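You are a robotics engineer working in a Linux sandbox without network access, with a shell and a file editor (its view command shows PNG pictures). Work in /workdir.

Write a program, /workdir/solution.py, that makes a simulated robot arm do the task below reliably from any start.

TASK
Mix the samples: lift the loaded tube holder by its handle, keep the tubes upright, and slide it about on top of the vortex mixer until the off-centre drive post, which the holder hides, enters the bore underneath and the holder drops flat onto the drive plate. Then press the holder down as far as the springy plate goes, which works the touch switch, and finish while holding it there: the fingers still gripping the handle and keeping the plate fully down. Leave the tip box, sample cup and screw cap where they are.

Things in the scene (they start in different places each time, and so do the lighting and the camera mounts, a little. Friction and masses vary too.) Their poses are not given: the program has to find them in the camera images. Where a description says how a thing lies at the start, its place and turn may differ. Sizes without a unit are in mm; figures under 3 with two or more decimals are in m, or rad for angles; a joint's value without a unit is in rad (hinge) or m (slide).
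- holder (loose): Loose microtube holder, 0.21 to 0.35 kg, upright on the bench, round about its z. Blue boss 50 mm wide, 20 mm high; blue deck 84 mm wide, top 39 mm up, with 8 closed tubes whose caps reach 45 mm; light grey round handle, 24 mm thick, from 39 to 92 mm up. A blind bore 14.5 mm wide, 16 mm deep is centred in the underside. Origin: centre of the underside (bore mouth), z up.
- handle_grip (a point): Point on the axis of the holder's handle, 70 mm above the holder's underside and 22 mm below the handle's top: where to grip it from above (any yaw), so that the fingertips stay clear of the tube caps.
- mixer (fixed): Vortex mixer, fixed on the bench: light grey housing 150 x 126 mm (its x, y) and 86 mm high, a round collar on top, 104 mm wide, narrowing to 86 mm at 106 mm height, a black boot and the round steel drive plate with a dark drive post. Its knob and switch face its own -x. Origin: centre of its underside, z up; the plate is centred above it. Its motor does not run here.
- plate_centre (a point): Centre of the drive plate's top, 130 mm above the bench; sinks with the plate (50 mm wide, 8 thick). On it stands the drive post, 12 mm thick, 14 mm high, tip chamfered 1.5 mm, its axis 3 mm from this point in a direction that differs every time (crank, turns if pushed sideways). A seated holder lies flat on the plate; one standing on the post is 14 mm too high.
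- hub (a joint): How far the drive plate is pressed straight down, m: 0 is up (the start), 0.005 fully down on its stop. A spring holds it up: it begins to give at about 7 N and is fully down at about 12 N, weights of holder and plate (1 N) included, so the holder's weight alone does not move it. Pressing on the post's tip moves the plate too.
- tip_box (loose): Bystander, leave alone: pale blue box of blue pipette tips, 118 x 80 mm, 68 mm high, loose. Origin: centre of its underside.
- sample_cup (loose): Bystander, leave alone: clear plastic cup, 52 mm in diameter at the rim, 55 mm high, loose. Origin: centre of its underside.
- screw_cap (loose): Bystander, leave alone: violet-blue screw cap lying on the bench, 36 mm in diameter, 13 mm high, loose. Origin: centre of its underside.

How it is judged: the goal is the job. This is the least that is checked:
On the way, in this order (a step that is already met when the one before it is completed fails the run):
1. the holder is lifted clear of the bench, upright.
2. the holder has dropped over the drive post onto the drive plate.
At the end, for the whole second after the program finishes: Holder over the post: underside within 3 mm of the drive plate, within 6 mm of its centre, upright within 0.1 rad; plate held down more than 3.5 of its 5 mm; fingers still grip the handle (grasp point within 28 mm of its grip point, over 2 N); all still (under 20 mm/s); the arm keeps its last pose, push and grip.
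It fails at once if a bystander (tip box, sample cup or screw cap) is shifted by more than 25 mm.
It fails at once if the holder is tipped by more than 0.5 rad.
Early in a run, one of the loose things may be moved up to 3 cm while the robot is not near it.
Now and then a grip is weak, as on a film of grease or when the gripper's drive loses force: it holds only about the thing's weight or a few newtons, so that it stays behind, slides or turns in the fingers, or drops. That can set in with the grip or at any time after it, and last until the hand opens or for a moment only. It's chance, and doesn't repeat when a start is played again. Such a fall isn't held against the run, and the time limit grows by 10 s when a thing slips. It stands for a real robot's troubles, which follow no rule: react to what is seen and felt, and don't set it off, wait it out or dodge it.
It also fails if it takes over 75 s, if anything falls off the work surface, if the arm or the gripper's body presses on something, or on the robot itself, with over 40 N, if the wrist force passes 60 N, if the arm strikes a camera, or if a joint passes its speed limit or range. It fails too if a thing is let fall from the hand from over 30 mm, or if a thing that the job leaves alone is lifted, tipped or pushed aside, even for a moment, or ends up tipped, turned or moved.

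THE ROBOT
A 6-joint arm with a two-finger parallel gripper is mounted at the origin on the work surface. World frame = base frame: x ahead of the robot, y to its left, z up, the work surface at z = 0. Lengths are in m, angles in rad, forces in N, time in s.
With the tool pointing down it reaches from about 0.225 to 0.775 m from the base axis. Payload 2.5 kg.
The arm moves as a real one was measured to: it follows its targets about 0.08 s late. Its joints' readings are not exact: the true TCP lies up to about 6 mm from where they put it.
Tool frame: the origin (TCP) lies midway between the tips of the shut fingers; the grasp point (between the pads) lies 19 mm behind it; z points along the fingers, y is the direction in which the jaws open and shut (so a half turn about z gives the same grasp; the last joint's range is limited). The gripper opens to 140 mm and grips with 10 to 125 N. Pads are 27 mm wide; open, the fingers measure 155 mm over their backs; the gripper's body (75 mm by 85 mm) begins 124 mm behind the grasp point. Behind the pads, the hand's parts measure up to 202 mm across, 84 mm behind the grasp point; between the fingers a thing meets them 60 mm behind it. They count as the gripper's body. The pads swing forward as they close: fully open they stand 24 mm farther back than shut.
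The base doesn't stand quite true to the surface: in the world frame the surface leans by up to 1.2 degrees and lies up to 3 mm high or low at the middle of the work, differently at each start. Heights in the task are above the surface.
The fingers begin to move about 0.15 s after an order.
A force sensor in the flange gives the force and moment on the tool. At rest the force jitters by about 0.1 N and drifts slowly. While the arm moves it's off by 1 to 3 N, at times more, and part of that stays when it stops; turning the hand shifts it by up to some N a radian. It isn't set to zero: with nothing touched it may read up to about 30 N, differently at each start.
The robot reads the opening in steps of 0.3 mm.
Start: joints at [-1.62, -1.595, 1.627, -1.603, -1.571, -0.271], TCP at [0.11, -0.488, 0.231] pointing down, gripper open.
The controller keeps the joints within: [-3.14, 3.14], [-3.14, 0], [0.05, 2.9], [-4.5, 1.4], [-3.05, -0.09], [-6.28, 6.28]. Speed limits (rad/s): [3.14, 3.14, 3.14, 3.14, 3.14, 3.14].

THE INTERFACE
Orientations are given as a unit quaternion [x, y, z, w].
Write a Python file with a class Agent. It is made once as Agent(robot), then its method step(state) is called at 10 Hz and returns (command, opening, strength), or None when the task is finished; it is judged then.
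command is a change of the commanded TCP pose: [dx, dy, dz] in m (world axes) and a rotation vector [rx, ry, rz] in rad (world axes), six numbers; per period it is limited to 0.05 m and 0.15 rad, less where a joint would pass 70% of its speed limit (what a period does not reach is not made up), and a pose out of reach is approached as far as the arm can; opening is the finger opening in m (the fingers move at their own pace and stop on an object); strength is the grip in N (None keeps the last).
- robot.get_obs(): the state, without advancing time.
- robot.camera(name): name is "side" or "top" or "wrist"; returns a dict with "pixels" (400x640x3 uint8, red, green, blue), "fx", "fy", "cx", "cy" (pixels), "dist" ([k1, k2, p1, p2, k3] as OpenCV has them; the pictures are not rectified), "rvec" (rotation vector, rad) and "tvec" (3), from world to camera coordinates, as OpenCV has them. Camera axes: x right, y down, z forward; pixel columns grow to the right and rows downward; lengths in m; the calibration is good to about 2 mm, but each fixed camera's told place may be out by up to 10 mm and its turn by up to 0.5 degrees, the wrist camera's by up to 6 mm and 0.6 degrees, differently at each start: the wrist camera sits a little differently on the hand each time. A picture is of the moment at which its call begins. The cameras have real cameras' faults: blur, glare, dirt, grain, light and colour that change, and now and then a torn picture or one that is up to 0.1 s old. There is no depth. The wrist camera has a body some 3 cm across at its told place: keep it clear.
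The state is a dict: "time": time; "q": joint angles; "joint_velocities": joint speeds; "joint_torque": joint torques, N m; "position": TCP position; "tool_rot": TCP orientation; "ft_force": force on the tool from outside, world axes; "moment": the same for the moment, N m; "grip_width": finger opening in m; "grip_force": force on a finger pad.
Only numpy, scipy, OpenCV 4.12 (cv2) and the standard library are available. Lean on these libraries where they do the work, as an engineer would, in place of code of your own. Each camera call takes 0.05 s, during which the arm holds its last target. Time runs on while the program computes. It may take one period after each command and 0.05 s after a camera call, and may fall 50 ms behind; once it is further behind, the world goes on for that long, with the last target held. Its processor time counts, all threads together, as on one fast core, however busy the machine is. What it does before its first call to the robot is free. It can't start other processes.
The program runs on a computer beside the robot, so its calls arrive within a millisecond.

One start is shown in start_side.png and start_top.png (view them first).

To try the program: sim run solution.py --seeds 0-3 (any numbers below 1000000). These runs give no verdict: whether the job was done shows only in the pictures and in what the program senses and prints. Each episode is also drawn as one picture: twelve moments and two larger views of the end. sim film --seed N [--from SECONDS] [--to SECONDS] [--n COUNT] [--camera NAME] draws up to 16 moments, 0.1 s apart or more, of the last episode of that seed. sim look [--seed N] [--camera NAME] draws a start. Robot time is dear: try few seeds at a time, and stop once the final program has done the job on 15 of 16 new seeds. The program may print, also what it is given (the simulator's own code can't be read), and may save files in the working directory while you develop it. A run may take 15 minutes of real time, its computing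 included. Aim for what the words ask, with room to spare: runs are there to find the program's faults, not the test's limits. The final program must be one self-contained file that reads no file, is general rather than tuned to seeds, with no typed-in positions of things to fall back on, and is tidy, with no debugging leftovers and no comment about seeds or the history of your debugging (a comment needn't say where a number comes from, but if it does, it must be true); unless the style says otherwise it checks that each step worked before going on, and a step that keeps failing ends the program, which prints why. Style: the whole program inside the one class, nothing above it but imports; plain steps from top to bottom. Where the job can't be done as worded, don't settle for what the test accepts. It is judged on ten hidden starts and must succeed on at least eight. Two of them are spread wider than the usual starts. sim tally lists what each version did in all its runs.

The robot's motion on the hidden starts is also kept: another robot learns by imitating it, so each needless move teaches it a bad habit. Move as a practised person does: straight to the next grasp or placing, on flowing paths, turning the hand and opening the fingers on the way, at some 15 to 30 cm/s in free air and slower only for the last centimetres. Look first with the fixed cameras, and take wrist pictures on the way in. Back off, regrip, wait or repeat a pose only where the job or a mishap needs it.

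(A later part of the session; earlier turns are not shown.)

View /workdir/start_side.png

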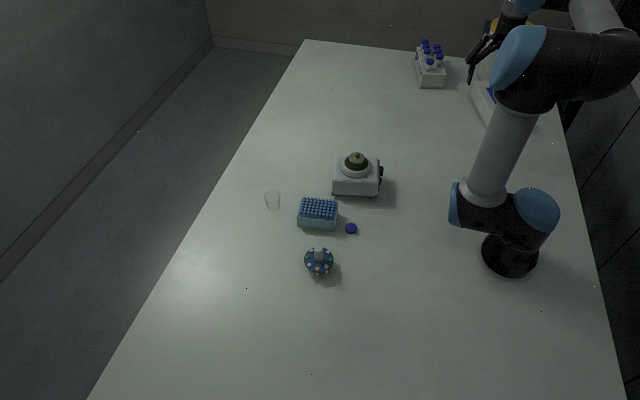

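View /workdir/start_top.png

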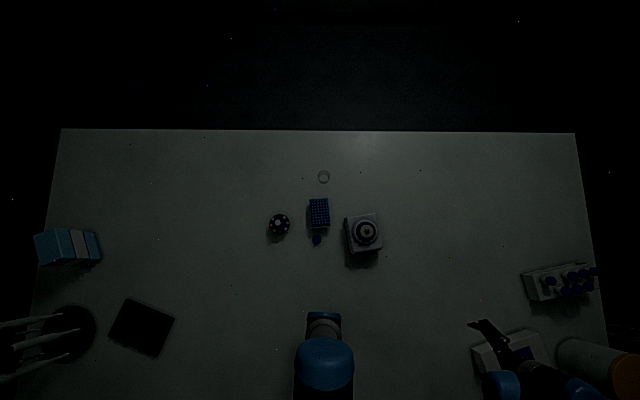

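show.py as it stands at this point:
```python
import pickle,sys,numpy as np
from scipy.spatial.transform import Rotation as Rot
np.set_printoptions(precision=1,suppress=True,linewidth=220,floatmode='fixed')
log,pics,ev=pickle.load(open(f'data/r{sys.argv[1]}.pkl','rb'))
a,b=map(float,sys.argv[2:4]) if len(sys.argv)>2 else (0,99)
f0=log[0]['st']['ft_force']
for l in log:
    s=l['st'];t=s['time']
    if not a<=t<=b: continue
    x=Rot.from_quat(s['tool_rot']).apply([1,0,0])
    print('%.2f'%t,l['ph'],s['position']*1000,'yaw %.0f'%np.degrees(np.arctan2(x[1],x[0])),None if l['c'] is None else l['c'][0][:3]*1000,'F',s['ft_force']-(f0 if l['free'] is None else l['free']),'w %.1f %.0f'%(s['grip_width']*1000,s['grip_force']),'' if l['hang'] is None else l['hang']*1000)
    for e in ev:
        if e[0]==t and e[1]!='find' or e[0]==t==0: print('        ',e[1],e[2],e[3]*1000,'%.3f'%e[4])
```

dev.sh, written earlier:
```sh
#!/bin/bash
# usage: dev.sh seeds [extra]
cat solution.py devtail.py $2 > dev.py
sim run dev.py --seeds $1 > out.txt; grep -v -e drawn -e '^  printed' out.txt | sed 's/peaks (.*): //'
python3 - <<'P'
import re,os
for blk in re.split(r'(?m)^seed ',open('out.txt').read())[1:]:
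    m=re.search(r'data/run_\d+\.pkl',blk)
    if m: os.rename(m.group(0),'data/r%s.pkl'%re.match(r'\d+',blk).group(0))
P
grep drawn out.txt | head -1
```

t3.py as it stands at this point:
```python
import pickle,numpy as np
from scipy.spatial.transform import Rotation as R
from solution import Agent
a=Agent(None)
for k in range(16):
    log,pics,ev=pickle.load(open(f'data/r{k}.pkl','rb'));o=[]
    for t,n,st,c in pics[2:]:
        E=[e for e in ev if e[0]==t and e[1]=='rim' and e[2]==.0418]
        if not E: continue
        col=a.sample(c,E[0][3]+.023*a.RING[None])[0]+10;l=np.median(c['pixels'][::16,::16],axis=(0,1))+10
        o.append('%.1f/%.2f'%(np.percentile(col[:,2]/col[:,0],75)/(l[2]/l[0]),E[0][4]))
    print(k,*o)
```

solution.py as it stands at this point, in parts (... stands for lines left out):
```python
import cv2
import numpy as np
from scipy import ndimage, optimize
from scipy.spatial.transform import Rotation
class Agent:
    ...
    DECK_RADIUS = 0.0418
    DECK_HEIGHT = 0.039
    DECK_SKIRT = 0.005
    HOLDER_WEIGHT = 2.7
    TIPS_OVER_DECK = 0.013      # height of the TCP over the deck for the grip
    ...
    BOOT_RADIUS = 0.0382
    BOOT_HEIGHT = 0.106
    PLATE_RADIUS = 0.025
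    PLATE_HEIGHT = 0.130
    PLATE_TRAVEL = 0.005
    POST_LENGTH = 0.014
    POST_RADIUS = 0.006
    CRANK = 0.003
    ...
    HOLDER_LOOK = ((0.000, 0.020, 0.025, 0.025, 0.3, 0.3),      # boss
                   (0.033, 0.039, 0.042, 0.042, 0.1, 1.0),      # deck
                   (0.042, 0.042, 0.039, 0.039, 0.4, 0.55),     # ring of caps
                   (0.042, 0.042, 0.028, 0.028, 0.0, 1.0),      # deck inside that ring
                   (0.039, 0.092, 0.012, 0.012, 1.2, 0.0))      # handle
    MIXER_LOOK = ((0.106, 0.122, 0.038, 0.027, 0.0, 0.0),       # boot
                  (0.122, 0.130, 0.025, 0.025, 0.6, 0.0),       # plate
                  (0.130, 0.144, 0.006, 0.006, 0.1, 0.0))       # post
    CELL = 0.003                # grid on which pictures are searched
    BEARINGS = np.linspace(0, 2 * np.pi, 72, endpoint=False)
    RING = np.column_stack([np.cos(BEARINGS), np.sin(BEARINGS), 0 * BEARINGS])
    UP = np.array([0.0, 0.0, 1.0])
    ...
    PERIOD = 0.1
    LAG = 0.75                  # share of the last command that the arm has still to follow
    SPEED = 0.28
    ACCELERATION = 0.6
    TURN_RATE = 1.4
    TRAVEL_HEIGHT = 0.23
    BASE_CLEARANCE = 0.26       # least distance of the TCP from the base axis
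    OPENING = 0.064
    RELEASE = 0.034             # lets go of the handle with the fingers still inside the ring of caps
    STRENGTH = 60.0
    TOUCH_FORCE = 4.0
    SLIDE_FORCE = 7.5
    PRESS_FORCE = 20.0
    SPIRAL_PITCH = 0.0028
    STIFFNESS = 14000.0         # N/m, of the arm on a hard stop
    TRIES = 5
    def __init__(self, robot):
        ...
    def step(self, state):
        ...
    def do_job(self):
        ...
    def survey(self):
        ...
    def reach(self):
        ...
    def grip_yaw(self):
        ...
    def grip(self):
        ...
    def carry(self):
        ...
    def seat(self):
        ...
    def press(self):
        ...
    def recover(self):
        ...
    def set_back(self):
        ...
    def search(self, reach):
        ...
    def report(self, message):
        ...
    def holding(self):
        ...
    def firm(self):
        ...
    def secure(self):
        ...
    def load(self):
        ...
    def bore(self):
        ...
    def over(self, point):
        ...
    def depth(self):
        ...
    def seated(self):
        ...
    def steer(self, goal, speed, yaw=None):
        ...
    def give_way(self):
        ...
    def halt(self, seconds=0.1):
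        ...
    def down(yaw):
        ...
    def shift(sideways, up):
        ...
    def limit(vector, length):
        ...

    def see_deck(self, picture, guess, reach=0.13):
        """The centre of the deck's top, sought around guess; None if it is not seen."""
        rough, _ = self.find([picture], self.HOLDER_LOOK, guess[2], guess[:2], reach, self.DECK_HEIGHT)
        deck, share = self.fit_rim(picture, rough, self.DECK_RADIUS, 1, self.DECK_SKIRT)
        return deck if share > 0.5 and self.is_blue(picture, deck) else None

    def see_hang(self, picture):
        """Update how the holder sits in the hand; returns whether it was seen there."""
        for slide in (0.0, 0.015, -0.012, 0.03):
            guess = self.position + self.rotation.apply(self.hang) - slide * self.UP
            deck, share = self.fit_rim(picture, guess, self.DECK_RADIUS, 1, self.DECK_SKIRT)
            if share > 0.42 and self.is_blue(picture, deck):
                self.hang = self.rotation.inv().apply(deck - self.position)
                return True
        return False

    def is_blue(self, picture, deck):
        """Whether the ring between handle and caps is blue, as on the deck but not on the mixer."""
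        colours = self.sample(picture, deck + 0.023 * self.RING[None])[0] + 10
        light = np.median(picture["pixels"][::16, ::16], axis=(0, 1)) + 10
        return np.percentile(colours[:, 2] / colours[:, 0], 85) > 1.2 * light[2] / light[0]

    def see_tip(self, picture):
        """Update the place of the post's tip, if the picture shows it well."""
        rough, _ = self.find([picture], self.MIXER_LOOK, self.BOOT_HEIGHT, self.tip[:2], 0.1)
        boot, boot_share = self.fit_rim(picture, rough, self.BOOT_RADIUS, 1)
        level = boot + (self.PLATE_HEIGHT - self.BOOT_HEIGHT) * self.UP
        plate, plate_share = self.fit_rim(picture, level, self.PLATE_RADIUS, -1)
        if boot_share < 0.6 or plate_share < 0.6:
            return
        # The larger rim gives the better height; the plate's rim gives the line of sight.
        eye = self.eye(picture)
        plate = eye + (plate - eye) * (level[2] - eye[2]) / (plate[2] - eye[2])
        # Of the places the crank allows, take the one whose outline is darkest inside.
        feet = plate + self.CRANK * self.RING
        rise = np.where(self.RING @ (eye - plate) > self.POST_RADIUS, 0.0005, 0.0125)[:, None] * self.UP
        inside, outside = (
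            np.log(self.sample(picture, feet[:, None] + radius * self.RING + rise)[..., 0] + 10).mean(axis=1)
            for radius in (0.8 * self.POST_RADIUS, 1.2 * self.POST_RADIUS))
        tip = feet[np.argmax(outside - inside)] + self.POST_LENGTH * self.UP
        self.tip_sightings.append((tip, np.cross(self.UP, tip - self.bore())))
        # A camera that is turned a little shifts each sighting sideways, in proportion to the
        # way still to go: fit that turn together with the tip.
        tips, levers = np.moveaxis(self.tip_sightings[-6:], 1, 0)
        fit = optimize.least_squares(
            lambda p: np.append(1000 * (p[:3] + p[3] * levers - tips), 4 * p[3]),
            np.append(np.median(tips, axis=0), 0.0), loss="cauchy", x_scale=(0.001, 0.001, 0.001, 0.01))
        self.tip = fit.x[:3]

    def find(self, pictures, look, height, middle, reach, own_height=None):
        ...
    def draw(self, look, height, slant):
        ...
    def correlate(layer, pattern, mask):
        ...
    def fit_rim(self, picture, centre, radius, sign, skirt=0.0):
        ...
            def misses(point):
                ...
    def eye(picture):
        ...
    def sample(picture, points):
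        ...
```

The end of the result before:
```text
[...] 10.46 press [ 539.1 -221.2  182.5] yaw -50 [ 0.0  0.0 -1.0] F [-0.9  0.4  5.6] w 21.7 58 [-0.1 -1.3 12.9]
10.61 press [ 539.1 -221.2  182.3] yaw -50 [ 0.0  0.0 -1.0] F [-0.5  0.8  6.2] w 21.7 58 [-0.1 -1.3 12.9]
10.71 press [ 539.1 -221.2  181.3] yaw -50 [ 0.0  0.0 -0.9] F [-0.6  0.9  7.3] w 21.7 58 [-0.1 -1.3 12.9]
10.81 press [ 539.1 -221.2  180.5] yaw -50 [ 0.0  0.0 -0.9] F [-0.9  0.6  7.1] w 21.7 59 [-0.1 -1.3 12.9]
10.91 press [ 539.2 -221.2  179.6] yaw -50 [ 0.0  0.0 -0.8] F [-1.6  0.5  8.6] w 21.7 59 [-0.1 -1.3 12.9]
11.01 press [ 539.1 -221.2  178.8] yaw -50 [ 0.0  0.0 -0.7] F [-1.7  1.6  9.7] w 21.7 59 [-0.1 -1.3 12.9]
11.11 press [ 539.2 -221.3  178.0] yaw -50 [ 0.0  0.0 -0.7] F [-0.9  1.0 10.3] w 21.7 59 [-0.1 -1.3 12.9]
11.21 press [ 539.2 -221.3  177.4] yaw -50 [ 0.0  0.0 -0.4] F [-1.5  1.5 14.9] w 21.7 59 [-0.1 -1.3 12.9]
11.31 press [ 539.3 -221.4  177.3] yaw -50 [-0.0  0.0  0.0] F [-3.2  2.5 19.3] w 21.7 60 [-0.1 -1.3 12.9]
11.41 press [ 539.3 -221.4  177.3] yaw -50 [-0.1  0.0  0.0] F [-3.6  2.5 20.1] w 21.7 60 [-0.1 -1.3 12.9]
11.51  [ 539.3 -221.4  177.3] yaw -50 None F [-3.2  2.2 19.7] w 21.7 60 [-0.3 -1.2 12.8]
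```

```bash
cd /workdir; python3 show.py 5 7.1 7.8; python3 - <<'E'
s=open('solution.py').read()
a=s.index("        rough, _ = self.find([picture], self.HOLDER_LOOK"); b=s.index("    def see_hang")
s=s[:a]+'''        rough, _ = self.find([picture], self.HOLDER_LOOK, guess[2], guess[:2], reach, self.DECK_HEIGHT)
        # Where the fingers hide much of the holder, the guess may be better than the match.
        for start in (rough, guess):
            deck, share = self.fit_rim(picture, start, self.DECK_RADIUS, 1, self.DECK_SKIRT)
            if share > 0.45 and self.is_blue(picture, deck):
                return deck
        return None

'''+s[b:]
open('solution.py','w').write(s)
import pickle,numpy as np
from solution import Agent
log,pics,ev=pickle.load(open('data/r5.pkl','rb'))
a=Agent(None)
for t,n,st,c in pics:
    if 7.5<t<7.8:
        for z in (.039,.109,.169): print(t,z,a.see_deck(c,np.append(st['position'][:2],z)))
# false positives: carry pictures, searching around the bare mixer / tip box region
for k in (0,1,2,3,6,8,9,12,13,15):
    log,pics,ev=pickle.load(open(f'data/r{k}.pkl','rb'));tip=log[-1]['tip']
    for e in [e for e in ev if e[1]=='tip'][:2]:
        c=[p for p in pics if p[0]==e[0]][0][3]
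        for z in (.039,.109,.169):
            d=a.see_deck(c,np.append(tip[:2],z),.08)
            if d is not None: print(k,z,'found',d.round(3),'tip',tip.round(3))
E
```

```text
7.14 seat [470.3 192.7 198.4] yaw 80 [ 0.0 -0.0 -2.2] F [-0.2 -0.6  0.6] w 22.0 59 [-0.2  2.0 14.0]
7.24 recover/halt [470.4 192.6 196.3] yaw 80 [0.0 0.0 0.0] F [-0.4 -0.4  4.4] w 29.2 0 [-0.2  2.0 14.0]
7.34 recover/halt [470.5 192.6 194.9] yaw 80 [0.0 0.0 0.0] F [-0.9 -0.4  3.9] w 30.0 0 [-0.2  2.0 14.0]
7.44 recover/halt [470.5 192.6 194.8] yaw 80 [0.0 0.0 0.0] F [-0.6 -0.5  4.0] w 30.0 0 [-0.2  2.0 14.0]
7.54 recover/halt [470.5 192.6 194.8] yaw 80 [0.0 0.0 0.0] F [-0.6 -0.3  3.9] w 33.9 0 [-0.2  2.0 14.0]
7.64 recover/halt [470.5 192.5 194.8] yaw 80 [0.0 0.0 0.0] F [-0.4 -0.2  3.8] w 33.9 0 [-0.2  2.0 14.0]
7.74 recover [470.5 192.6 194.8] yaw 80 [-1.1 -6.3  5.5] F [-0.7 -0.1  3.8] w 33.9 0 [-0.2  2.0 14.0]
         rim 0.0418 [474.8 170.2  28.2] 0.222
         rim 0.0418 [474.8 170.2  28.2] 0.222
         rim 0.0418 [473.9 188.3 123.1] 0.264
         rim 0.0418 [471.6 189.8 167.7] 0.486
7.7417 0.039 None
7.7417 0.109 None
7.7417 0.169 [0.47161835 0.18968237 0.1675482 ]
6 0.039 found [ 0.542 -0.229  0.079] tip [ 0.547 -0.217  0.15 ]
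6 0.109 found [ 0.542 -0.229  0.079] tip [ 0.547 -0.217  0.15 ]
6 0.109 found [ 0.543 -0.225  0.079] tip [ 0.547 -0.217  0.15 ]
8 0.039 found [ 0.52  -0.174  0.075] tip [ 0.528 -0.161  0.146]
8 0.109 found [ 0.52  -0.174  0.075] tip [ 0.528 -0.161  0.146]
8 0.039 found [ 0.52  -0.17   0.075] tip [ 0.528 -0.161  0.146]
8 0.109 found [ 0.52  -0.17   0.076] tip [ 0.528 -0.161  0.146]
12 0.039 found [0.507 0.185 0.08 ] tip [0.511 0.179 0.146]
12 0.109 found [0.507 0.185 0.08 ] tip [0.511 0.179 0.146]
15 0.039 found [ 0.568 -0.189  0.068] tip [ 0.57  -0.175  0.141]
15 0.109 found [ 0.568 -0.189  0.069] tip [ 0.57  -0.175  0.141]
15 0.039 found [ 0.569 -0.185  0.069] tip [ 0.57  -0.175  0.141]
15 0.109 found [ 0.569 -0.185  0.069] tip [ 0.57  -0.175  0.141]
```

```bash
cd /workdir; cat > t4.py <<'E'
import pickle,numpy as np,glob
from solution import Agent
a=Agent(None)
def m(c,d):
    col=a.sample(c,d+.023*a.RING[None])[0]/(np.median(c['pixels'][::16,::16],axis=(0,1))+1)
    return np.percentile(col[:,2]-col[:,0],85)
for f in sorted(glob.glob('data/r[0-9]*.pkl')):
    log,pics,ev=pickle.load(open(f,'rb'));T=[];F=[]
    for t,n,st,c in pics[2:]:
        for e in ev:
            if e[0]==t and e[1]=='rim' and e[4]>.5 and n=='wrist':
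                if e[2]==.0418: T.append(m(c,e[3]))
                if e[2]==.0382:
                    E=a.eye(c);F.append(m(c,E+(e[3]-E)*.0418/.0382))
    print(f,'deck min %.2f'%min(T),'mixer max %.2f'%max(F,default=0))
E
python3 t4.py
```

```text
data/r0.pkl deck min 0.29 mixer max 0.00
data/r1.pkl deck min 0.29 mixer max 0.12
data/r10.pkl deck min 0.26 mixer max 0.12
data/r11.pkl deck min 0.19 mixer max 0.12
data/r12.pkl deck min 0.21 mixer max 0.10
data/r13.pkl deck min 0.32 mixer max 0.13
data/r14.pkl deck min 0.31 mixer max 0.09
data/r15.pkl deck min 0.28 mixer max 0.11
data/r2.pkl deck min 0.25 mixer max 0.06
data/r20.pkl deck min 0.29 mixer max 0.09
data/r21.pkl deck min 0.29 mixer max 0.08
data/r22.pkl deck min 0.33 mixer max 0.11
data/r23.pkl deck min 0.36 mixer max 0.12
data/r24.pkl deck min 0.34 mixer max 0.05
data/r25.pkl deck min 0.32 mixer max 0.07
data/r26.pkl deck min 0.20 mixer max 0.08
data/r27.pkl deck min 0.31 mixer max 0.11
data/r3.pkl deck min 0.33 mixer max 0.08
data/r4.pkl deck min 0.29 mixer max 0.13
data/r5.pkl deck min 0.30 mixer max 0.13
data/r6.pkl deck min 0.23 mixer max 0.12
data/r7.pkl deck min 0.34 mixer max 0.09
data/r8.pkl deck min 0.35 mixer max 0.17
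data/r9.pkl deck min 0.28 mixer max 0.10
```

```bash
cd /workdir; sed -i 's/d+.023\*/d+.037*/; s/,85)/,80)/' t4.py; python3 t4.py | awk '{printf "%s/%s ",$4,$7}'
```

```text
0.24/0.00 0.26/0.01 0.24/0.02 0.19/0.02 0.27/0.02 0.33/0.02 0.29/0.01 0.24/0.03 0.21/0.01 0.30/0.02 0.29/0.01 0.30/0.01 0.32/0.11 0.35/-0.01 0.25/0.16 0.19/0.08 0.27/0.01 0.30/0.02 0.29/0.03 0.32/0.01 0.21/0.02 0.32/0.03 0.29/0.05 0.29/0.05
```

```bash
cd /workdir; python3 - <<'E'
s=open('solution.py').read()
a=s.index('        """Whether the ring between handle'); b=s.index("    def see_tip")
s=s[:a]+'''        """Whether the disc is blue near its rim, which tells the deck from the mixer's black boot."""
        light = np.median(picture["pixels"][::16, ::16], axis=(0, 1)) + 1
        colours = self.sample(picture, deck + 0.037 * self.RING[None])[0] / light
        return np.percentile(colours[:, 2] - colours[:, 0], 80) > 0.08

'''+s[b:]
open('solution.py','w').write(s)
E
sed -n 1,300p solution.py; awk 'length>112' solution.py; sim run solution.py --seeds 100-107 | sed 's/peaks (.*): //' | grep -v printed
```

```text
import cv2
import numpy as np
from scipy import ndimage, optimize
from scipy.spatial.transform import Rotation


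class Agent:
    """Sets the tube holder on the vortex mixer's drive post and holds it pressed down.

    The job is a generator that yields one command per period; each of its steps
    returns whether it worked. Units are m, rad, N and s.
    """

    # The holder, with heights from its underside.
    DECK_RADIUS = 0.0418
    DECK_HEIGHT = 0.039
    DECK_SKIRT = 0.005
    HOLDER_WEIGHT = 2.7
    TIPS_OVER_DECK = 0.013      # height of the TCP over the deck for the grip

    # The mixer, with heights from the bench.
    BOOT_RADIUS = 0.0382
    BOOT_HEIGHT = 0.106
    PLATE_RADIUS = 0.025
    PLATE_HEIGHT = 0.130
    PLATE_TRAVEL = 0.005
    POST_LENGTH = 0.014
    POST_RADIUS = 0.006
    CRANK = 0.003

    # How they look, as cones from the bottom up: (z0, z1, r0, r1, brightness, blueness).
    HOLDER_LOOK = ((0.000, 0.020, 0.025, 0.025, 0.3, 0.3),      # boss
                   (0.033, 0.039, 0.042, 0.042, 0.1, 1.0),      # deck
                   (0.042, 0.042, 0.039, 0.039, 0.4, 0.55),     # ring of caps
                   (0.042, 0.042, 0.028, 0.028, 0.0, 1.0),      # deck inside that ring
                   (0.039, 0.092, 0.012, 0.012, 1.2, 0.0))      # handle
    MIXER_LOOK = ((0.106, 0.122, 0.038, 0.027, 0.0, 0.0),       # boot
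                  (0.122, 0.130, 0.025, 0.025, 0.6, 0.0),       # plate
                  (0.130, 0.144, 0.006, 0.006, 0.1, 0.0))       # post
    CELL = 0.003                # grid on which pictures are searched
    BEARINGS = np.linspace(0, 2 * np.pi, 72, endpoint=False)
    RING = np.column_stack([np.cos(BEARINGS), np.sin(BEARINGS), 0 * BEARINGS])
    UP = np.array([0.0, 0.0, 1.0])

    # Motion and forces.
    PERIOD = 0.1
    LAG = 0.75                  # share of the last command that the arm has still to follow
    SPEED = 0.28
    ACCELERATION = 0.6
    TURN_RATE = 1.4
    TRAVEL_HEIGHT = 0.23
    BASE_CLEARANCE = 0.26       # least distance of the TCP from the base axis
    OPENING = 0.064
    RELEASE = 0.034             # lets go of the handle with the fingers still inside the ring of caps
    STRENGTH = 60.0
    TOUCH_FORCE = 4.0
    SLIDE_FORCE = 7.5
    PRESS_FORCE = 20.0
    SPIRAL_PITCH = 0.0028
    STIFFNESS = 14000.0         # N/m, of the arm on a hard stop
    TRIES = 5

    def __init__(self, robot):
        self.robot = robot
        self.opening = self.OPENING
        self.last = np.zeros(6)
        self.deck = None                # centre of the deck's top, where the holder last stood
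        self.hang = np.zeros(3)         # the same point in the tool frame, while it is held
        self.hang_as_gripped = None
        self.tip = None                 # centre of the post's tip
        self.tip_sightings = []
        self.free_force = None          # force reading with the holder hanging free
        self.job = self.do_job()

    def step(self, state):
        self.state = state
        self.position = np.array(state["position"])
        self.rotation = Rotation.from_quat(state["tool_rot"])
        self.target = self.position + self.LAG * self.last[:3]
        command = next(self.job, None)
        if command is None:
            return None
        self.last = command
        return command, self.opening, self.STRENGTH

    # ------------------------------------------------------------------ the job

    def do_job(self):
        for _ in range(self.TRIES):
            if self.survey():
                break
            yield from self.halt(0.3)
        else:
            return self.report("giving up: nothing to go for")

        for _ in range(self.TRIES):
            fine = self.holding() or ((yield from self.reach()) and (yield from self.grip()))
            if fine and not self.seated():
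                fine = (yield from self.carry()) and (yield from self.seat())
            if fine and (yield from self.press()):
                return self.report(f"done: holder {1000 * self.depth():.0f} mm below the post's raised tip, "
                                   f"plate held down with {self.load()[2]:.0f} N")
            if not (yield from self.recover()):
                return self.report("giving up: the holder is not to be seen standing upright")
        return self.report("giving up: too many tries have failed")

    def survey(self):
        """Find the holder and the mixer roughly, with both fixed cameras."""
        pictures = [self.robot.camera(name) for name in ("side", "top")]
        middle, reach = np.array([0.5, 0.0]), np.array([0.36, 0.6])
        holder, holder_score = self.find(pictures, self.HOLDER_LOOK, self.DECK_HEIGHT, middle, reach)
        if holder_score < 0.32:
            return self.report("the fixed cameras do not show the holder")
        self.deck = holder
        if self.tip is None:
            mixer, mixer_score = self.find(pictures, self.MIXER_LOOK, self.BOOT_HEIGHT, middle, reach)
            if mixer_score < 0.45:
                return self.report("the fixed cameras do not show the mixer")
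            self.tip = np.append(mixer[:2], self.PLATE_HEIGHT + self.POST_LENGTH)
        return True

    def reach(self):
        """Sweep in and down around the handle, watching it with the wrist camera."""
        yaw = self.grip_yaw()
        # An earlier grip has shown where the camera sees the middle of the jaws.
        offset = self.TIPS_OVER_DECK * self.UP - self.down(yaw).apply([0, self.hang[1], 0])
        turn_time = (self.down(yaw) * self.rotation.inv()).magnitude() / self.TURN_RATE
        speed = np.clip(np.linalg.norm(self.deck - self.position) / (turn_time + 0.1), 0.16, self.SPEED)
        sightings, sure, misses = [], False, 0
        for tick in range(100):
            away = np.linalg.norm((self.deck + offset - self.target)[:2])
            above = (self.target - self.deck - offset)[2]
            if sure and away < 0.002 and abs(above) < 0.002:
                return True
            if away < 0.13 and (above > 0.03 or not sure) and (tick % 2 == 0 or away < 0.01):
                deck = self.see_deck(self.robot.camera("wrist"), self.deck)
                if deck is None:
                    misses += 1
                    sure = False
                else:
                    sightings.append(deck)
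                    sure = len(sightings) > 1 and np.linalg.norm((deck - sightings[-2])[:2]) < 0.005
                    self.deck = np.append(deck[:2], np.median(sightings[-5:], axis=0)[2])
                if misses > 8:
                    break
            goal = self.deck + offset
            away = np.linalg.norm((goal - self.target)[:2])
            if above > 0.01 or (above > -0.002 and away > 0.004):
                self.opening = self.OPENING
            # Come down a funnel, and stay over the handle's top until the aim is certain.
            rise = np.clip(6 * (away - 0.003), 0, 0.06) if sure else np.clip(above, 0, 0.06)
            if away > 0.018 and above < 0.048:
                goal[:2], rise = self.target[:2], 0.06
            goal[2] += rise + min(0.5 * away, max(self.TRAVEL_HEIGHT - goal[2] - rise, 0))
            yield self.steer(goal, speed if above > 0.09 else 0.16, yaw)
        return self.report("the wrist camera does not show the holder")

    def grip_yaw(self):
        """The yaw that turns the wrist least yet lets its camera lead the way to the mixer."""
        hand, way = self.rotation.apply([1, 0, 0]), self.tip - self.deck
        swing = np.arctan2(self.deck[1], self.deck[0]) - np.arctan2(self.position[1], self.position[0])
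        easy = np.arctan2(hand[1], hand[0]) + swing
        if np.linalg.norm(way[:2]) < 0.1:
            return easy
        heading = np.arctan2(way[1], way[0])
        return heading + np.clip(np.angle(np.exp(1j * (easy - heading))), -0.6, 0.6)

    def grip(self):
        """Close on the handle and see how the holder sits in the hand."""
        self.opening = 0.0
        self.hang = self.hang_as_gripped = self.rotation.inv().apply(self.deck - self.target)
        for _ in range(8):
            if self.state["grip_width"] > 0.03:
                self.free_force = self.state["ft_force"] - self.HOLDER_WEIGHT * self.UP
            yield np.zeros(6)
            if self.firm():
                break
        else:
            return self.report("the fingers got no firm hold of the handle")
        if self.see_hang(self.robot.camera("wrist")) and abs(self.hang[0]) > 0.008:
            return self.report("the handle is at the edge of the pads")
        self.hang_as_gripped = self.hang
        return True

    def carry(self):
        """Lift, swing over to the mixer and stop just over the post, measuring it on the way."""
        clear_height = min(self.bore()[2] + 0.05, self.tip[2] + 0.003)
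        viewpoint = 0.08 * self.rotation.apply([1, 0, 0])
        for tick in range(80):
            if not self.holding():
                return self.report("the holder has slipped out of the fingers")
            distance = np.linalg.norm((self.tip - self.bore())[:2])
            in_view = 0.06 < distance < 0.17
            if in_view or tick in (2, 5) or not self.secure():
                picture = self.robot.camera("wrist")
                self.see_hang(picture)
                if in_view:
                    self.see_tip(picture)
            # Once under way, the mixer is the nearest safe place for a slipping holder.
            if not self.secure() and self.over(self.deck):
                return self.report("the grip is slipping as the holder is lifted")
            sure = len(self.tip_sightings) >= 3
            offset = self.position - self.bore()
            goal = self.tip + offset - (0 if sure or distance > 0.11 else viewpoint)
            away = np.linalg.norm((goal - self.target)[:2])
            clearance = self.target[2] - goal[2]
            if sure and away < 0.002 and 0 < clearance < 0.010:
                return True
            goal[2] += 0.006 + min(0.25 * away, 0.02) if sure else 0.026
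            if self.target[2] - offset[2] < clear_height or (distance < 0.18 and clearance < 0):
                goal[:2] = self.target[:2]
            yield self.steer(goal, 0.22 if distance < 0.2 else self.SPEED)
        return self.report("the wrist camera does not show the drive post")

    def seat(self):
        """Lower the holder; while it stands on the post, slide it in a spiral until the bore takes it."""
        free, angle, spot = [], 0.0, np.zeros(2)
        for _ in range(160):
            if not self.holding():
                return self.report("the holder has slipped out of the fingers")
            if self.seated() or not self.firm():
                self.see_hang(self.robot.camera("wrist"))
                if self.seated():
                    return True
            if not free or (angle == 0 and self.depth() < -0.004):
                free.append(self.state["ft_force"])
                self.free_force = np.median(free, axis=0)
            load = self.load()[2]
            if load > self.TOUCH_FORCE:
                angle += min(0.0012 / max(np.linalg.norm(spot), 0.001), 0.8)
                if angle > 7 * np.pi:
                    break
                ahead = self.SPIRAL_PITCH * angle / (2 * np.pi) * np.array([np.cos(angle), np.sin(angle)])
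                yield self.shift(ahead - spot, np.clip(0.0001 * (load - self.SLIDE_FORCE), -0.0005, 0.0005))
                spot = ahead
            elif angle == 0 and self.depth() < 0:
                yield self.shift(0.5 * (self.tip - self.bore() - self.LAG * self.last[:3])[:2], -0.0022)
            else:
                yield self.shift(self.give_way(), -0.002)
        self.tip_sightings.clear()
        return self.report("the post did not enter the bore")

    def press(self):
        """Push the plate to its stop, and make sure that it stays there."""
        steady = 0
        for _ in range(50):
            if not self.firm() or self.depth() > self.POST_LENGTH + self.PLATE_TRAVEL + 0.006:
                self.see_hang(self.robot.camera("wrist"))
                if not self.secure():
                    return self.report("the fingers are slipping on the handle")
            load = self.load()[2]
            steady = steady + 1 if abs(self.PRESS_FORCE - load) < 2.5 else 0
            if steady >= 3:
                self.see_hang(self.robot.camera("wrist"))
                if self.depth() < self.POST_LENGTH:
                    return self.report("the holder is not flat on the plate")
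                return self.secure() or self.report("the fingers have slipped on the handle")
            push = np.clip((self.PRESS_FORCE - load) / self.STIFFNESS, -0.001, 0.001)
            if load < self.TOUCH_FORCE:
                push = 0.0018
            yield self.shift(self.give_way(), 0.0 if steady else -push)
        return self.report("the push does not build up")

    # ------------------------------------------------------------------ mishaps

    def recover(self):
        """Get ready for another try; returns whether the holder is in the hand or has been found."""
        yield from self.halt()
        if self.holding():
            self.see_hang(self.robot.camera("wrist"))
            if not self.seated() and not self.over(self.deck):
                return True         # nothing safe to set it on: keep hold and try the post again
            if not self.seated():
                yield from self.set_back()
        if self.holding():
            self.deck = self.bore() + self.DECK_HEIGHT * self.UP
        elif self.opening == 0 and not self.over(self.deck):
            self.deck = np.append(self.position[:2], self.DECK_HEIGHT)
        self.opening = max(self.opening, self.RELEASE)
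        yield from self.halt(0.4)
        if self.search(0.13):
            return True

        self.report("standing back to look for the holder")
        lookout = np.append((self.position - 0.1 * self.rotation.apply([1, 0, 0]))[:2], 0.27)
        for _ in range(30):
            if np.linalg.norm(lookout - self.target) < 0.003:
                break
            low = self.target[2] < self.deck[2] + 0.08
            yield self.steer(np.append(self.target[:2], lookout[2]) if low else lookout, self.SPEED)
        yield from self.halt(0.2)
        return self.search(0.13) or self.search(0.22) or self.survey()

    def set_back(self):
        """Lower the holder to where it was picked up."""
        for _ in range(40):
            gap = self.deck - self.DECK_HEIGHT * self.UP - self.bore()
            if not self.holding() or gap[2] > -0.004:
                break
            yield self.steer(self.position + gap + 0.002 * self.UP, 0.08)
seed 100: ran (11.62 s, 0.17 s of it while the program computed)
  {'wrist_N': 17.15, 'joint_speed': 0.24}
     10.3 s  done: holder 19 mm below the post's raised tip, plate held down with 19 N
seed 101: ran (10.72 s, 0.17 s of it while the program computed)
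  {'wrist_N': 17.13, 'joint_speed': 0.27}
      9.4 s  done: holder 18 mm below the post's raised tip, plate held down with 19 N
seed 102: ran (10.42 s, 0.17 s of it while the program computed)
  {'wrist_N': 17.93, 'joint_speed': 0.24}
      9.1 s  done: holder 21 mm below the post's raised tip, plate held down with 21 N
seed 103: ran (9.62 s, 0.17 s of it while the program computed)
  {'wrist_N': 18.53, 'joint_speed': 0.34}
      8.3 s  done: holder 20 mm below the post's raised tip, plate held down with 19 N
seed 104: ran (12.61 s, 0.16 s of it while the program computed)
  {'wrist_N': 18.26, 'joint_speed': 0.26}
      9.0 s  the fingers are slipping on the handle
     11.3 s  done: holder 21 mm below the post's raised tip, plate held down with 20 N
seed 105: ran (10.6 s, 0.15 s of it while the program computed)
  {'wrist_N': 17.16, 'joint_speed': 0.24}
      9.2 s  done: holder 20 mm below the post's raised tip, plate held down with 20 N
seed 106: ran (10.37 s, 0.17 s of it while the program computed)
  {'wrist_N': 17.45, 'joint_speed': 0.27}
      9.0 s  done: holder 20 mm below the post's raised tip, plate held down with 18 N
seed 107: ran (11.17 s, 0.17 s of it while the program computed)
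  {'wrist_N': 20.63, 'joint_speed': 0.25}
      9.8 s  done: holder 20 mm below the post's raised tip, plate held down with 20 N
seed 100 drawn, picture: /workdir/pics/film_60_100.png
seed 101 drawn, picture: /workdir/pics/film_60_101.png
seed 102 drawn, picture: /workdir/pics/film_60_102.png
seed 103 drawn, picture: /workdir/pics/film_60_103.png
seed 104 drawn, picture: /workdir/pics/film_60_104.png
seed 105 drawn, picture: /workdir/pics/film_60_105.png
seed 106 drawn, picture: /workdir/pics/film_60_106.png
seed 107 drawn, picture: /workdir/pics/film_60_107.png
8 run
```

```bash
cd /workdir; python3 - <<'E'
s=open('solution.py').read()
s=s.replace('''            if self.seated() or not self.firm():
                self.see_hang(self.robot.camera("wrist"))
                if self.seated():
                    return True
            if not free or (angle == 0 and self.depth() < -0.004):
                free.append(self.state["ft_force"])
                self.free_force = np.median(free, axis=0)
            load = self.load()[2]
            if load > self.TOUCH_FORCE:
''','''            if not free or (angle == 0 and self.depth() < -0.004):
                free.append(self.state["ft_force"])
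                self.free_force = np.median(free, axis=0)
            load = self.load()[2]
            touching = load > self.TOUCH_FORCE
            snagged = np.linalg.norm(self.load()[:2]) > self.SNAG_FORCE
            # Heights hold only if the holder has not slid in the fingers, so look before trusting them.
            if self.seated() or (touching and angle == 0) or snagged or not self.firm():
                self.see_hang(self.robot.camera("wrist"))
                if self.seated():
                    return True
            if snagged:
                yield self.shift(self.give_way(), 0.0)
            elif touching:
''')
s=s.replace('''    PRESS_FORCE =''','''    SNAG_FORCE = 12.0
    PRESS_FORCE =''',1)
s=s.replace('''        for _ in range(40):
            gap = self.deck - self.DECK_HEIGHT * self.UP - self.bore()
            if not self.holding() or gap[2] > -0.004:
                break
            yield self.steer(self.position + gap + 0.002 * self.UP, 0.08)
            self.see_hang(self.robot.camera("wrist"))
''','''        for _ in range(30):
            seen = self.see_hang(self.robot.camera("wrist"))
            gap = self.deck - self.DECK_HEIGHT * self.UP - self.bore()
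            if not self.holding() or gap[2] > -0.004:
                break
            yield self.steer(self.position + gap + 0.002 * self.UP if seen else self.target, 0.08)
''')
s=s.replace('"""Lower the holder to where it was picked up."""','"""Lower the holder to where it was picked up, moving only while it is seen."""')
s=s.replace("(0.0, 0.015, -0.012, 0.03)","(0.0, 0.014, -0.012, 0.028, 0.04)")
s=s.replace("self.depth() < -0.004):\n                free","self.depth() < -0.004):\n                free")
open('solution.py','w').write(s)
E
m=1; sed "s/MODE=0/MODE=$m/" fault.py > f.py; ./dev.sh 21,23 f.py; m=2; sed "s/MODE=0/MODE=$m/" fault.py > f.py; ./dev.sh 24 f.py
sim run solution.py --seeds 200-207 | sed 's/peaks (.*): //' | grep -v printed
```

```text
seed 21: ran (15.71 s, 0.16 s of it while the program computed)
  {'wrist_N': 15.49, 'joint_speed': 0.28}
     14.4 s  done: holder 21 mm below the post's raised tip, plate held down with 19 N
    data/run_1799214477845590949.pkl hang [-0.1  1.3 12.4]
    depth 20.5 load [-0.9  0.9 18.9] off [-2.1  5.1]
seed 23: ran (14.11 s, 0.16 s of it while the program computed)
  {'wrist_N': 18.23, 'joint_speed': 0.24}
     12.8 s  done: holder 18 mm below the post's raised tip, plate held down with 19 N
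    data/run_1799214477818530279.pkl hang [ 0.4  1.2 12.5]
    depth 18.1 load [-4.4  3.1 19.1] off [4.  4.2]
2 run
seed 21 drawn, picture: /workdir/pics/film_62_21.png
seed 24: ran (12.31 s, 0.16 s of it while the program computed)
  {'wrist_N': 19.34, 'joint_speed': 0.28}
      4.0 s  the grip is slipping as the holder is lifted
     11.0 s  done: holder 19 mm below the post's raised tip, plate held down with 21 N
    data/run_1799214496983226547.pkl hang [ 0.1 -4.2 12.3]
    depth 18.8 load [-4.7 -2.6 20.8] off [ 0.2 -0.9]
1 run
seed 24 drawn, picture: /workdir/pics/film_63_24.png
seed 200: ran (15.02 s, 0.17 s of it while the program computed)
  {'wrist_N': 17.28, 'joint_speed': 0.23}
     11.3 s  the fingers have slipped on the handle
     13.7 s  done: holder 20 mm below the post's raised tip, plate held down with 21 N
seed 201: ran (11.27 s, 0.17 s of it while the program computed)
  {'wrist_N': 17.5, 'joint_speed': 0.25}
      9.9 s  done: holder 19 mm below the post's raised tip, plate held down with 19 N
seed 202: ran (10.47 s, 0.17 s of it while the program computed)
  {'wrist_N': 19.46, 'joint_speed': 0.26}
      9.1 s  done: holder 20 mm below the post's raised tip, plate held down with 20 N
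seed 203: ran (10.92 s, 0.17 s of it while the program computed)
  {'wrist_N': 24.91, 'joint_speed': 0.28}
      9.6 s  done: holder 21 mm below the post's raised tip, plate held down with 19 N
seed 204: ran (10.16 s, 0.16 s of it while the program computed)
  {'wrist_N': 16.65, 'joint_speed': 0.25}
      8.8 s  done: holder 18 mm below the post's raised tip, plate held down with 20 N
seed 205: ran (10.76 s, 0.16 s of it while the program computed)
  {'wrist_N': 16.66, 'joint_speed': 0.23}
      9.4 s  done: holder 19 mm below the post's raised tip, plate held down with 19 N
seed 206: ran (10.87 s, 0.17 s of it while the program computed)
  {'wrist_N': 18.15, 'joint_speed': 0.22}
      9.5 s  done: holder 19 mm below the post's raised tip, plate held down with 19 N
seed 207: ran (11.36 s, 0.16 s of it while the program computed)
  {'wrist_N': 20.15, 'joint_speed': 0.27}
     10.0 s  done: holder 19 mm below the post's raised tip, plate held down with 20 N
seed 200 drawn, picture: /workdir/pics/film_71_200.png
seed 201 drawn, picture: /workdir/pics/film_71_201.png
seed 202 drawn, picture: /workdir/pics/film_71_202.png
seed 203 drawn, picture: /workdir/pics/film_71_203.png
seed 204 drawn, picture: /workdir/pics/film_71_204.png
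seed 205 drawn, picture: /workdir/pics/film_71_205.png
seed 206 drawn, picture: /workdir/pics/film_71_206.png
seed 207 drawn, picture: /workdir/pics/film_71_207.png
8 run
```

```bash
cd /workdir; sim run solution.py --seeds 208-215 | sed 's/peaks (.*): //' | grep -v printed
```

View /workdir/pics/film_71_200.png

```text
seed 208: ran (11.17 s, 0.17 s of it while the program computed)
  {'wrist_N': 15.95, 'joint_speed': 0.25}
      9.8 s  done: holder 21 mm below the post's raised tip, plate held down with 19 N
seed 209: ran (9.81 s, 0.16 s of it while the program computed)
  {'wrist_N': 18.01, 'joint_speed': 0.26}
      8.5 s  done: holder 20 mm below the post's raised tip, plate held down with 20 N
seed 210: ran (10.47 s, 0.17 s of it while the program computed)
  {'wrist_N': 20.25, 'joint_speed': 0.27}
      9.1 s  done: holder 20 mm below the post's raised tip, plate held down with 18 N
seed 211: ran (10.87 s, 0.17 s of it while the program computed)
  {'wrist_N': 18.19, 'joint_speed': 0.25}
      9.5 s  done: holder 20 mm below the post's raised tip, plate held down with 20 N
seed 212: ran (9.16 s, 0.16 s of it while the program computed)
  {'wrist_N': 19.94, 'joint_speed': 0.28}
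      7.8 s  done: holder 19 mm below the post's raised tip, plate held down with 22 N
seed 213: ran (10.45 s, 0.15 s of it while the program computed)
  {'wrist_N': 19.39, 'joint_speed': 0.27}
      9.1 s  done: holder 21 mm below the post's raised tip, plate held down with 19 N
seed 214: ran (10.01 s, 0.16 s of it while the program computed)
  {'wrist_N': 18.3, 'joint_speed': 0.28}
      8.7 s  done: holder 18 mm below the post's raised tip, plate held down with 20 N
seed 215: ran (10.45 s, 0.15 s of it while the program computed)
  {'wrist_N': 17.7, 'joint_speed': 0.29}
      9.1 s  done: holder 19 mm below the post's raised tip, plate held down with 19 N
seed 208 drawn, picture: /workdir/pics/film_79_208.png
seed 209 drawn, picture: /workdir/pics/film_79_209.png
seed 210 drawn, picture: /workdir/pics/film_79_210.png
seed 211 drawn, picture: /workdir/pics/film_79_211.png
seed 212 drawn, picture: /workdir/pics/film_79_212.png
seed 213 drawn, picture: /workdir/pics/film_79_213.png
seed 214 drawn, picture: /workdir/pics/film_79_214.png
seed 215 drawn, picture: /workdir/pics/film_79_215.png
8 run
```

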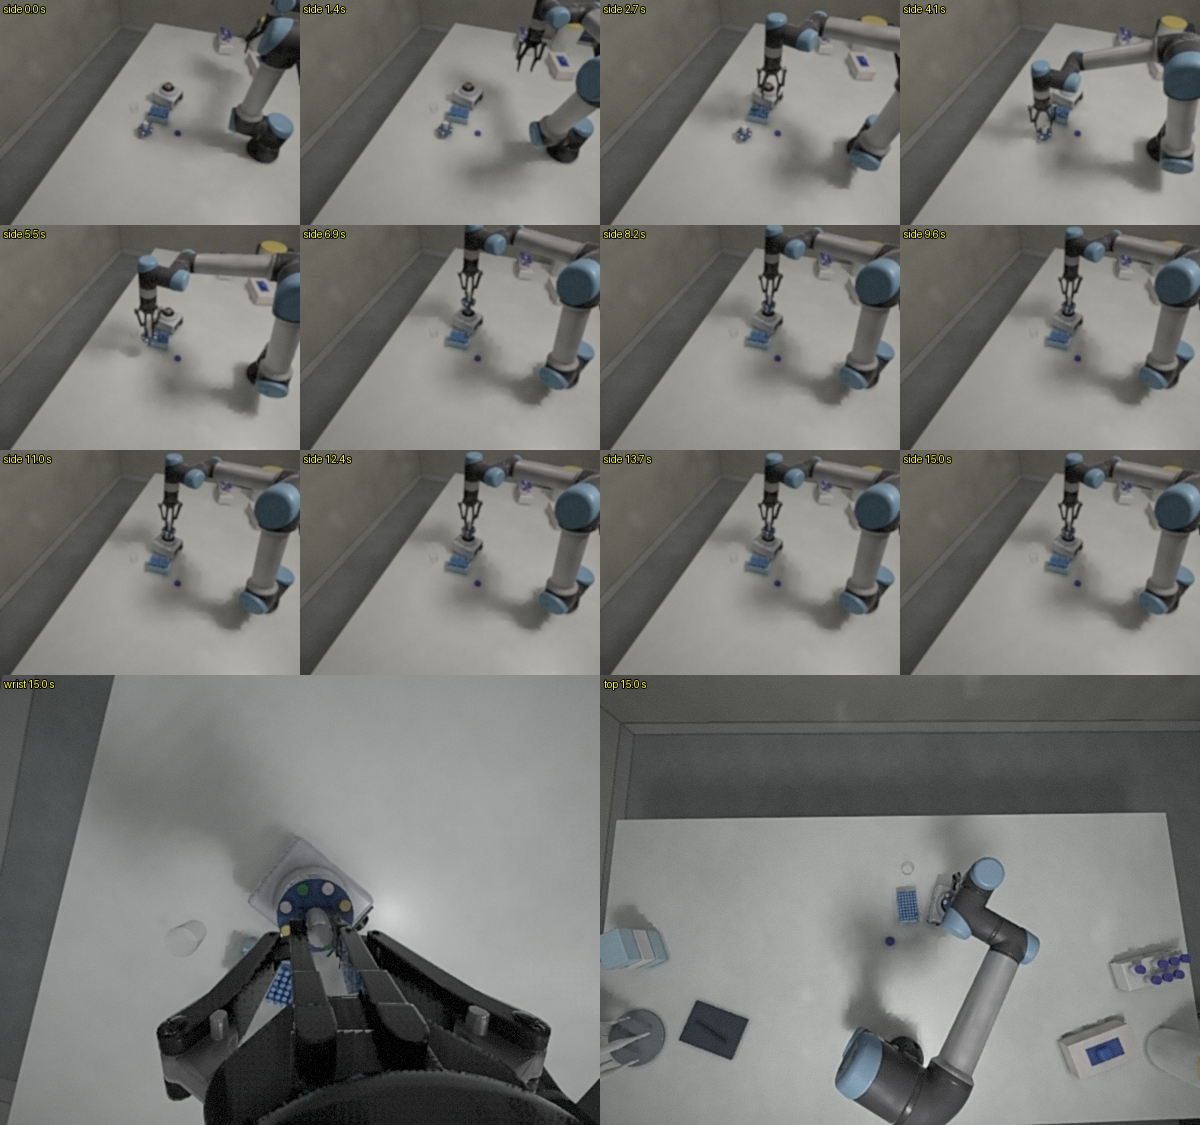

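```bash
cd /workdir; python3 - <<'E'
import cv2,glob,numpy as np
T=[]
for k in range(200,216):
    im=cv2.imread(glob.glob(f'pics/film_*_{k}.png')[0])
    a=im[50:200,105:215];b=im[500:650,1005:1115]
    t=cv2.resize(np.hstack([a,b]),None,fx=2.1,fy=2.1,interpolation=cv2.INTER_CUBIC);cv2.putText(t,str(k),(3,18),0,.6,(0,0,255),2);T.append(t)
cv2.imwrite('pics/z.png',np.vstack([np.hstack(T[i:i+4]) for i in range(0,16,4)]))
E
sim tally solution.py | tail -15; sed -n '305,400p' solution.py; rm -rf __pycache__
```

View /workdir/pics/z.png

```text
versions 1-5: 36 runs
version 6, dev.py: 4 runs, on seeds 20-23; peak wrist force 20 N, highest fall 0 mm, largest shift of a thing to be left alone 0 mm
version 7, dev.py: 2 runs, on seeds 24-25; peak wrist force 18 N, highest fall 5 mm, largest shift of a thing to be left alone 0 mm
version 8, dev.py: 2 runs, on seeds 26-27; peak wrist force 20 N, highest fall 0 mm, largest shift of a thing to be left alone 0 mm
version 9, dev.py: 2 runs, on seeds 0,3; peak wrist force 21 N, highest fall 70 mm, largest shift of a thing to be left alone 2 mm
version 10, dev.py: 1 runs, on seeds 11; peak wrist force 20 N, highest fall 75 mm, largest shift of a thing to be left alone 9 mm
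version 11, dev.py: 2 runs, on seeds 4-5; peak wrist force 18 N, highest fall 0 mm, largest shift of a thing to be left alone 0 mm
version 12, dev.py: 2 runs, on seeds 4-5; peak wrist force 19 N, highest fall 8 mm, largest shift of a thing to be left alone 0 mm
version 13, dev.py: 1 runs, on seeds 26; peak wrist force 18 N, highest fall 0 mm, largest shift of a thing to be left alone 0 mm
version 14, solution.py: 8 runs, on seeds 100-107; peak wrist force 21 N, highest fall 0 mm, largest shift of a thing to be left alone 0 mm
version 15, dev.py: 2 runs, on seeds 21,23; peak wrist force 18 N, highest fall 0 mm, largest shift of a thing to be left alone 0 mm
version 16, dev.py: 1 runs, on seeds 24; peak wrist force 19 N, highest fall 0 mm, largest shift of a thing to be left alone 0 mm
version 17, solution.py as it stands: 16 runs, on seeds 200-215; peak wrist force 25 N, highest fall 0 mm, largest shift of a thing to be left alone 0 mm
            if not self.holding() or gap[2] > -0.004:
                break
            yield self.steer(self.position + gap + 0.002 * self.UP if seen else self.target, 0.08)

    def search(self, reach):
        """Look for the holder near its last place, standing on the bench or on something else."""
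        picture = self.robot.camera("wrist")
        for height in (self.deck[2], *(self.DECK_HEIGHT + np.array([0.0, 0.07, self.PLATE_HEIGHT]))):
            deck = self.see_deck(picture, np.append(self.deck[:2], height), reach)
            if deck is not None:
                self.deck = deck
                return True
        return False

    def report(self, message):
        """Print a message; returns False, so that a failing step can return its report."""
        print(f"{self.state['time']:5.1f} s  {message}")
        return False

    # ------------------------------------------------------- the holder in hand

    def holding(self):
        return self.opening == 0 and 0.017 < self.state["grip_width"] < 0.028

    def firm(self):
        return self.holding() and self.state["grip_force"] > 0.7 * self.STRENGTH

    def secure(self):
        """Whether the grip is firm and the holder has neither slid nor turned between the pads."""
        return self.firm() and np.linalg.norm((self.hang - self.hang_as_gripped)[[0, 2]]) < 0.004

    def load(self):
        """The force of the mixer on the holder."""
        return self.state["ft_force"] - self.free_force

    def bore(self):
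        """Where the mouth of the bore is."""
        return self.position + self.rotation.apply(self.hang) - self.DECK_HEIGHT * self.UP

    def over(self, point):
        return np.linalg.norm((self.bore() - point)[:2]) < 0.03

    def depth(self):
        """How far the underside is below the tip of the unpressed post."""
        return self.tip[2] - self.bore()[2]

    def seated(self):
        """Whether the holder is lower than it could be standing on the post, even pressed down."""
        return self.over(self.tip) and self.depth() > self.PLATE_TRAVEL + 0.004

    # ------------------------------------------------------------------- moving

    def steer(self, goal, speed, yaw=None):
        """One period of a smooth move to goal; a turn to yaw ends before the move does."""
        gain = self.ACCELERATION * self.PERIOD ** 2
        gap = goal - self.target
        wanted = np.zeros(3)
        for axes in (slice(0, 2), slice(2, 3)):
            length = np.linalg.norm(gap[axes])
            wanted[axes] = self.limit(gap[axes], np.sqrt(2 * gain * length + gain ** 2 / 4) - gain / 2)
        change = self.limit(wanted, speed * self.PERIOD) - self.last[:3]
        move = self.last[:3] + self.limit(change, 1.4 * gain)
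        ahead = (self.target + move)[:2]
        move[:2] += ahead * max(self.BASE_CLEARANCE / np.linalg.norm(ahead) - 1, 0)
        turn = np.zeros(3)
        if yaw is not None:
            left = (self.down(yaw) * self.rotation.inv()).as_rotvec() - self.LAG * self.last[3:]
            periods = max((np.linalg.norm(gap[:2]) - 0.05) / (speed * self.PERIOD), 1.5)
            turn = self.last[3:] + self.limit(left / periods - self.last[3:], 0.04)
            turn = self.limit(turn, self.TURN_RATE * self.PERIOD)
        return np.concatenate([move, turn])

    def give_way(self):
        """A small move that gives way to a sideways force on the holder."""
        force = self.load()[:2]
        return self.limit(0.00005 * (force - self.limit(force, 3.0)), 0.0006)

    def halt(self, seconds=0.1):
        """Brake, then stand still for a while."""
        while np.linalg.norm(self.last[:3]) > 0.015:
            yield self.last / 2
        for _ in range(round(seconds / self.PERIOD)):
            yield np.zeros(6)

    @staticmethod
    def down(yaw):
        return Rotation.from_euler("xz", [np.pi, yaw])

    @staticmethod
    def shift(sideways, up):
        return np.array([*sideways, up, 0.0, 0.0, 0.0])

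    @staticmethod
    def limit(vector, length):
        return vector * min(1.0, length / max(np.linalg.norm(vector), 1e-12))
```

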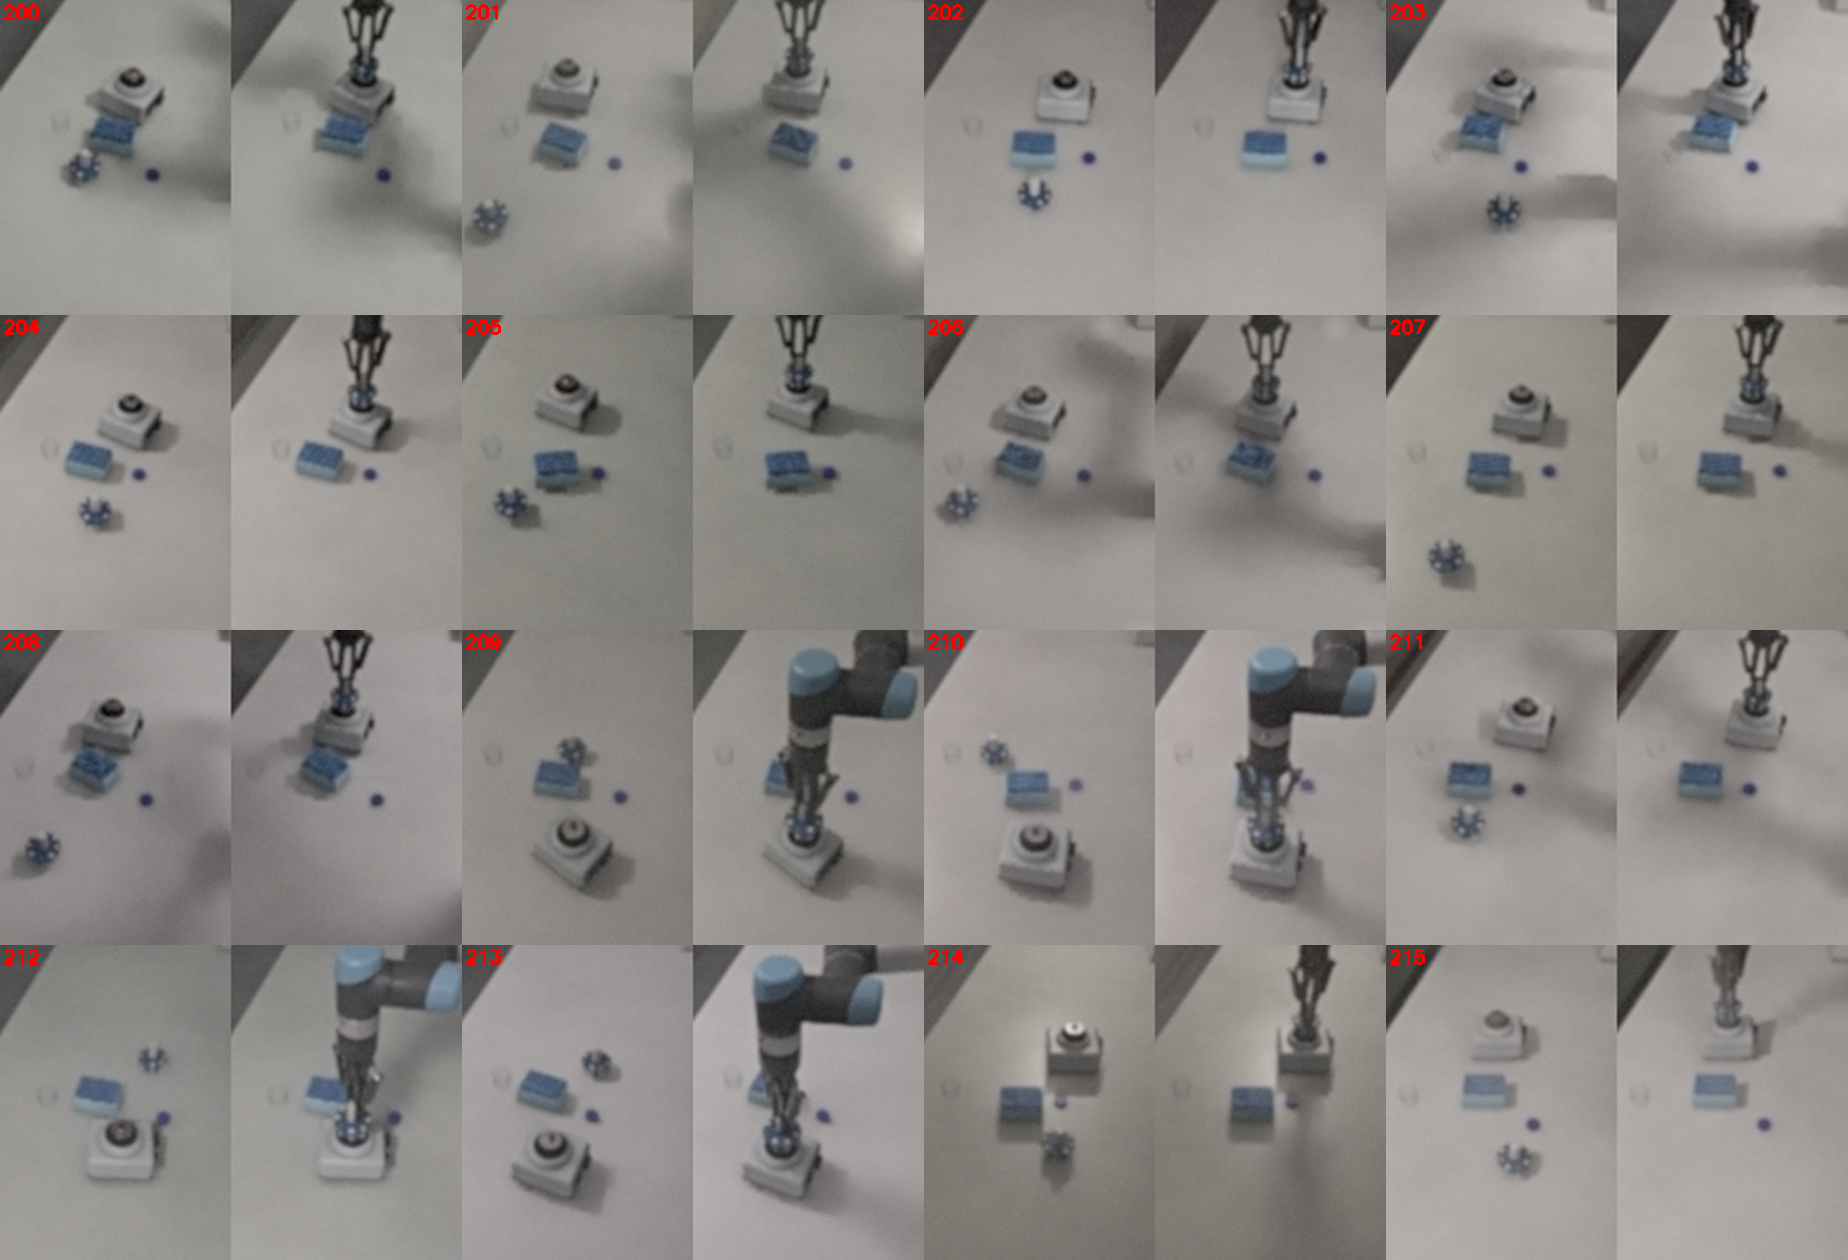

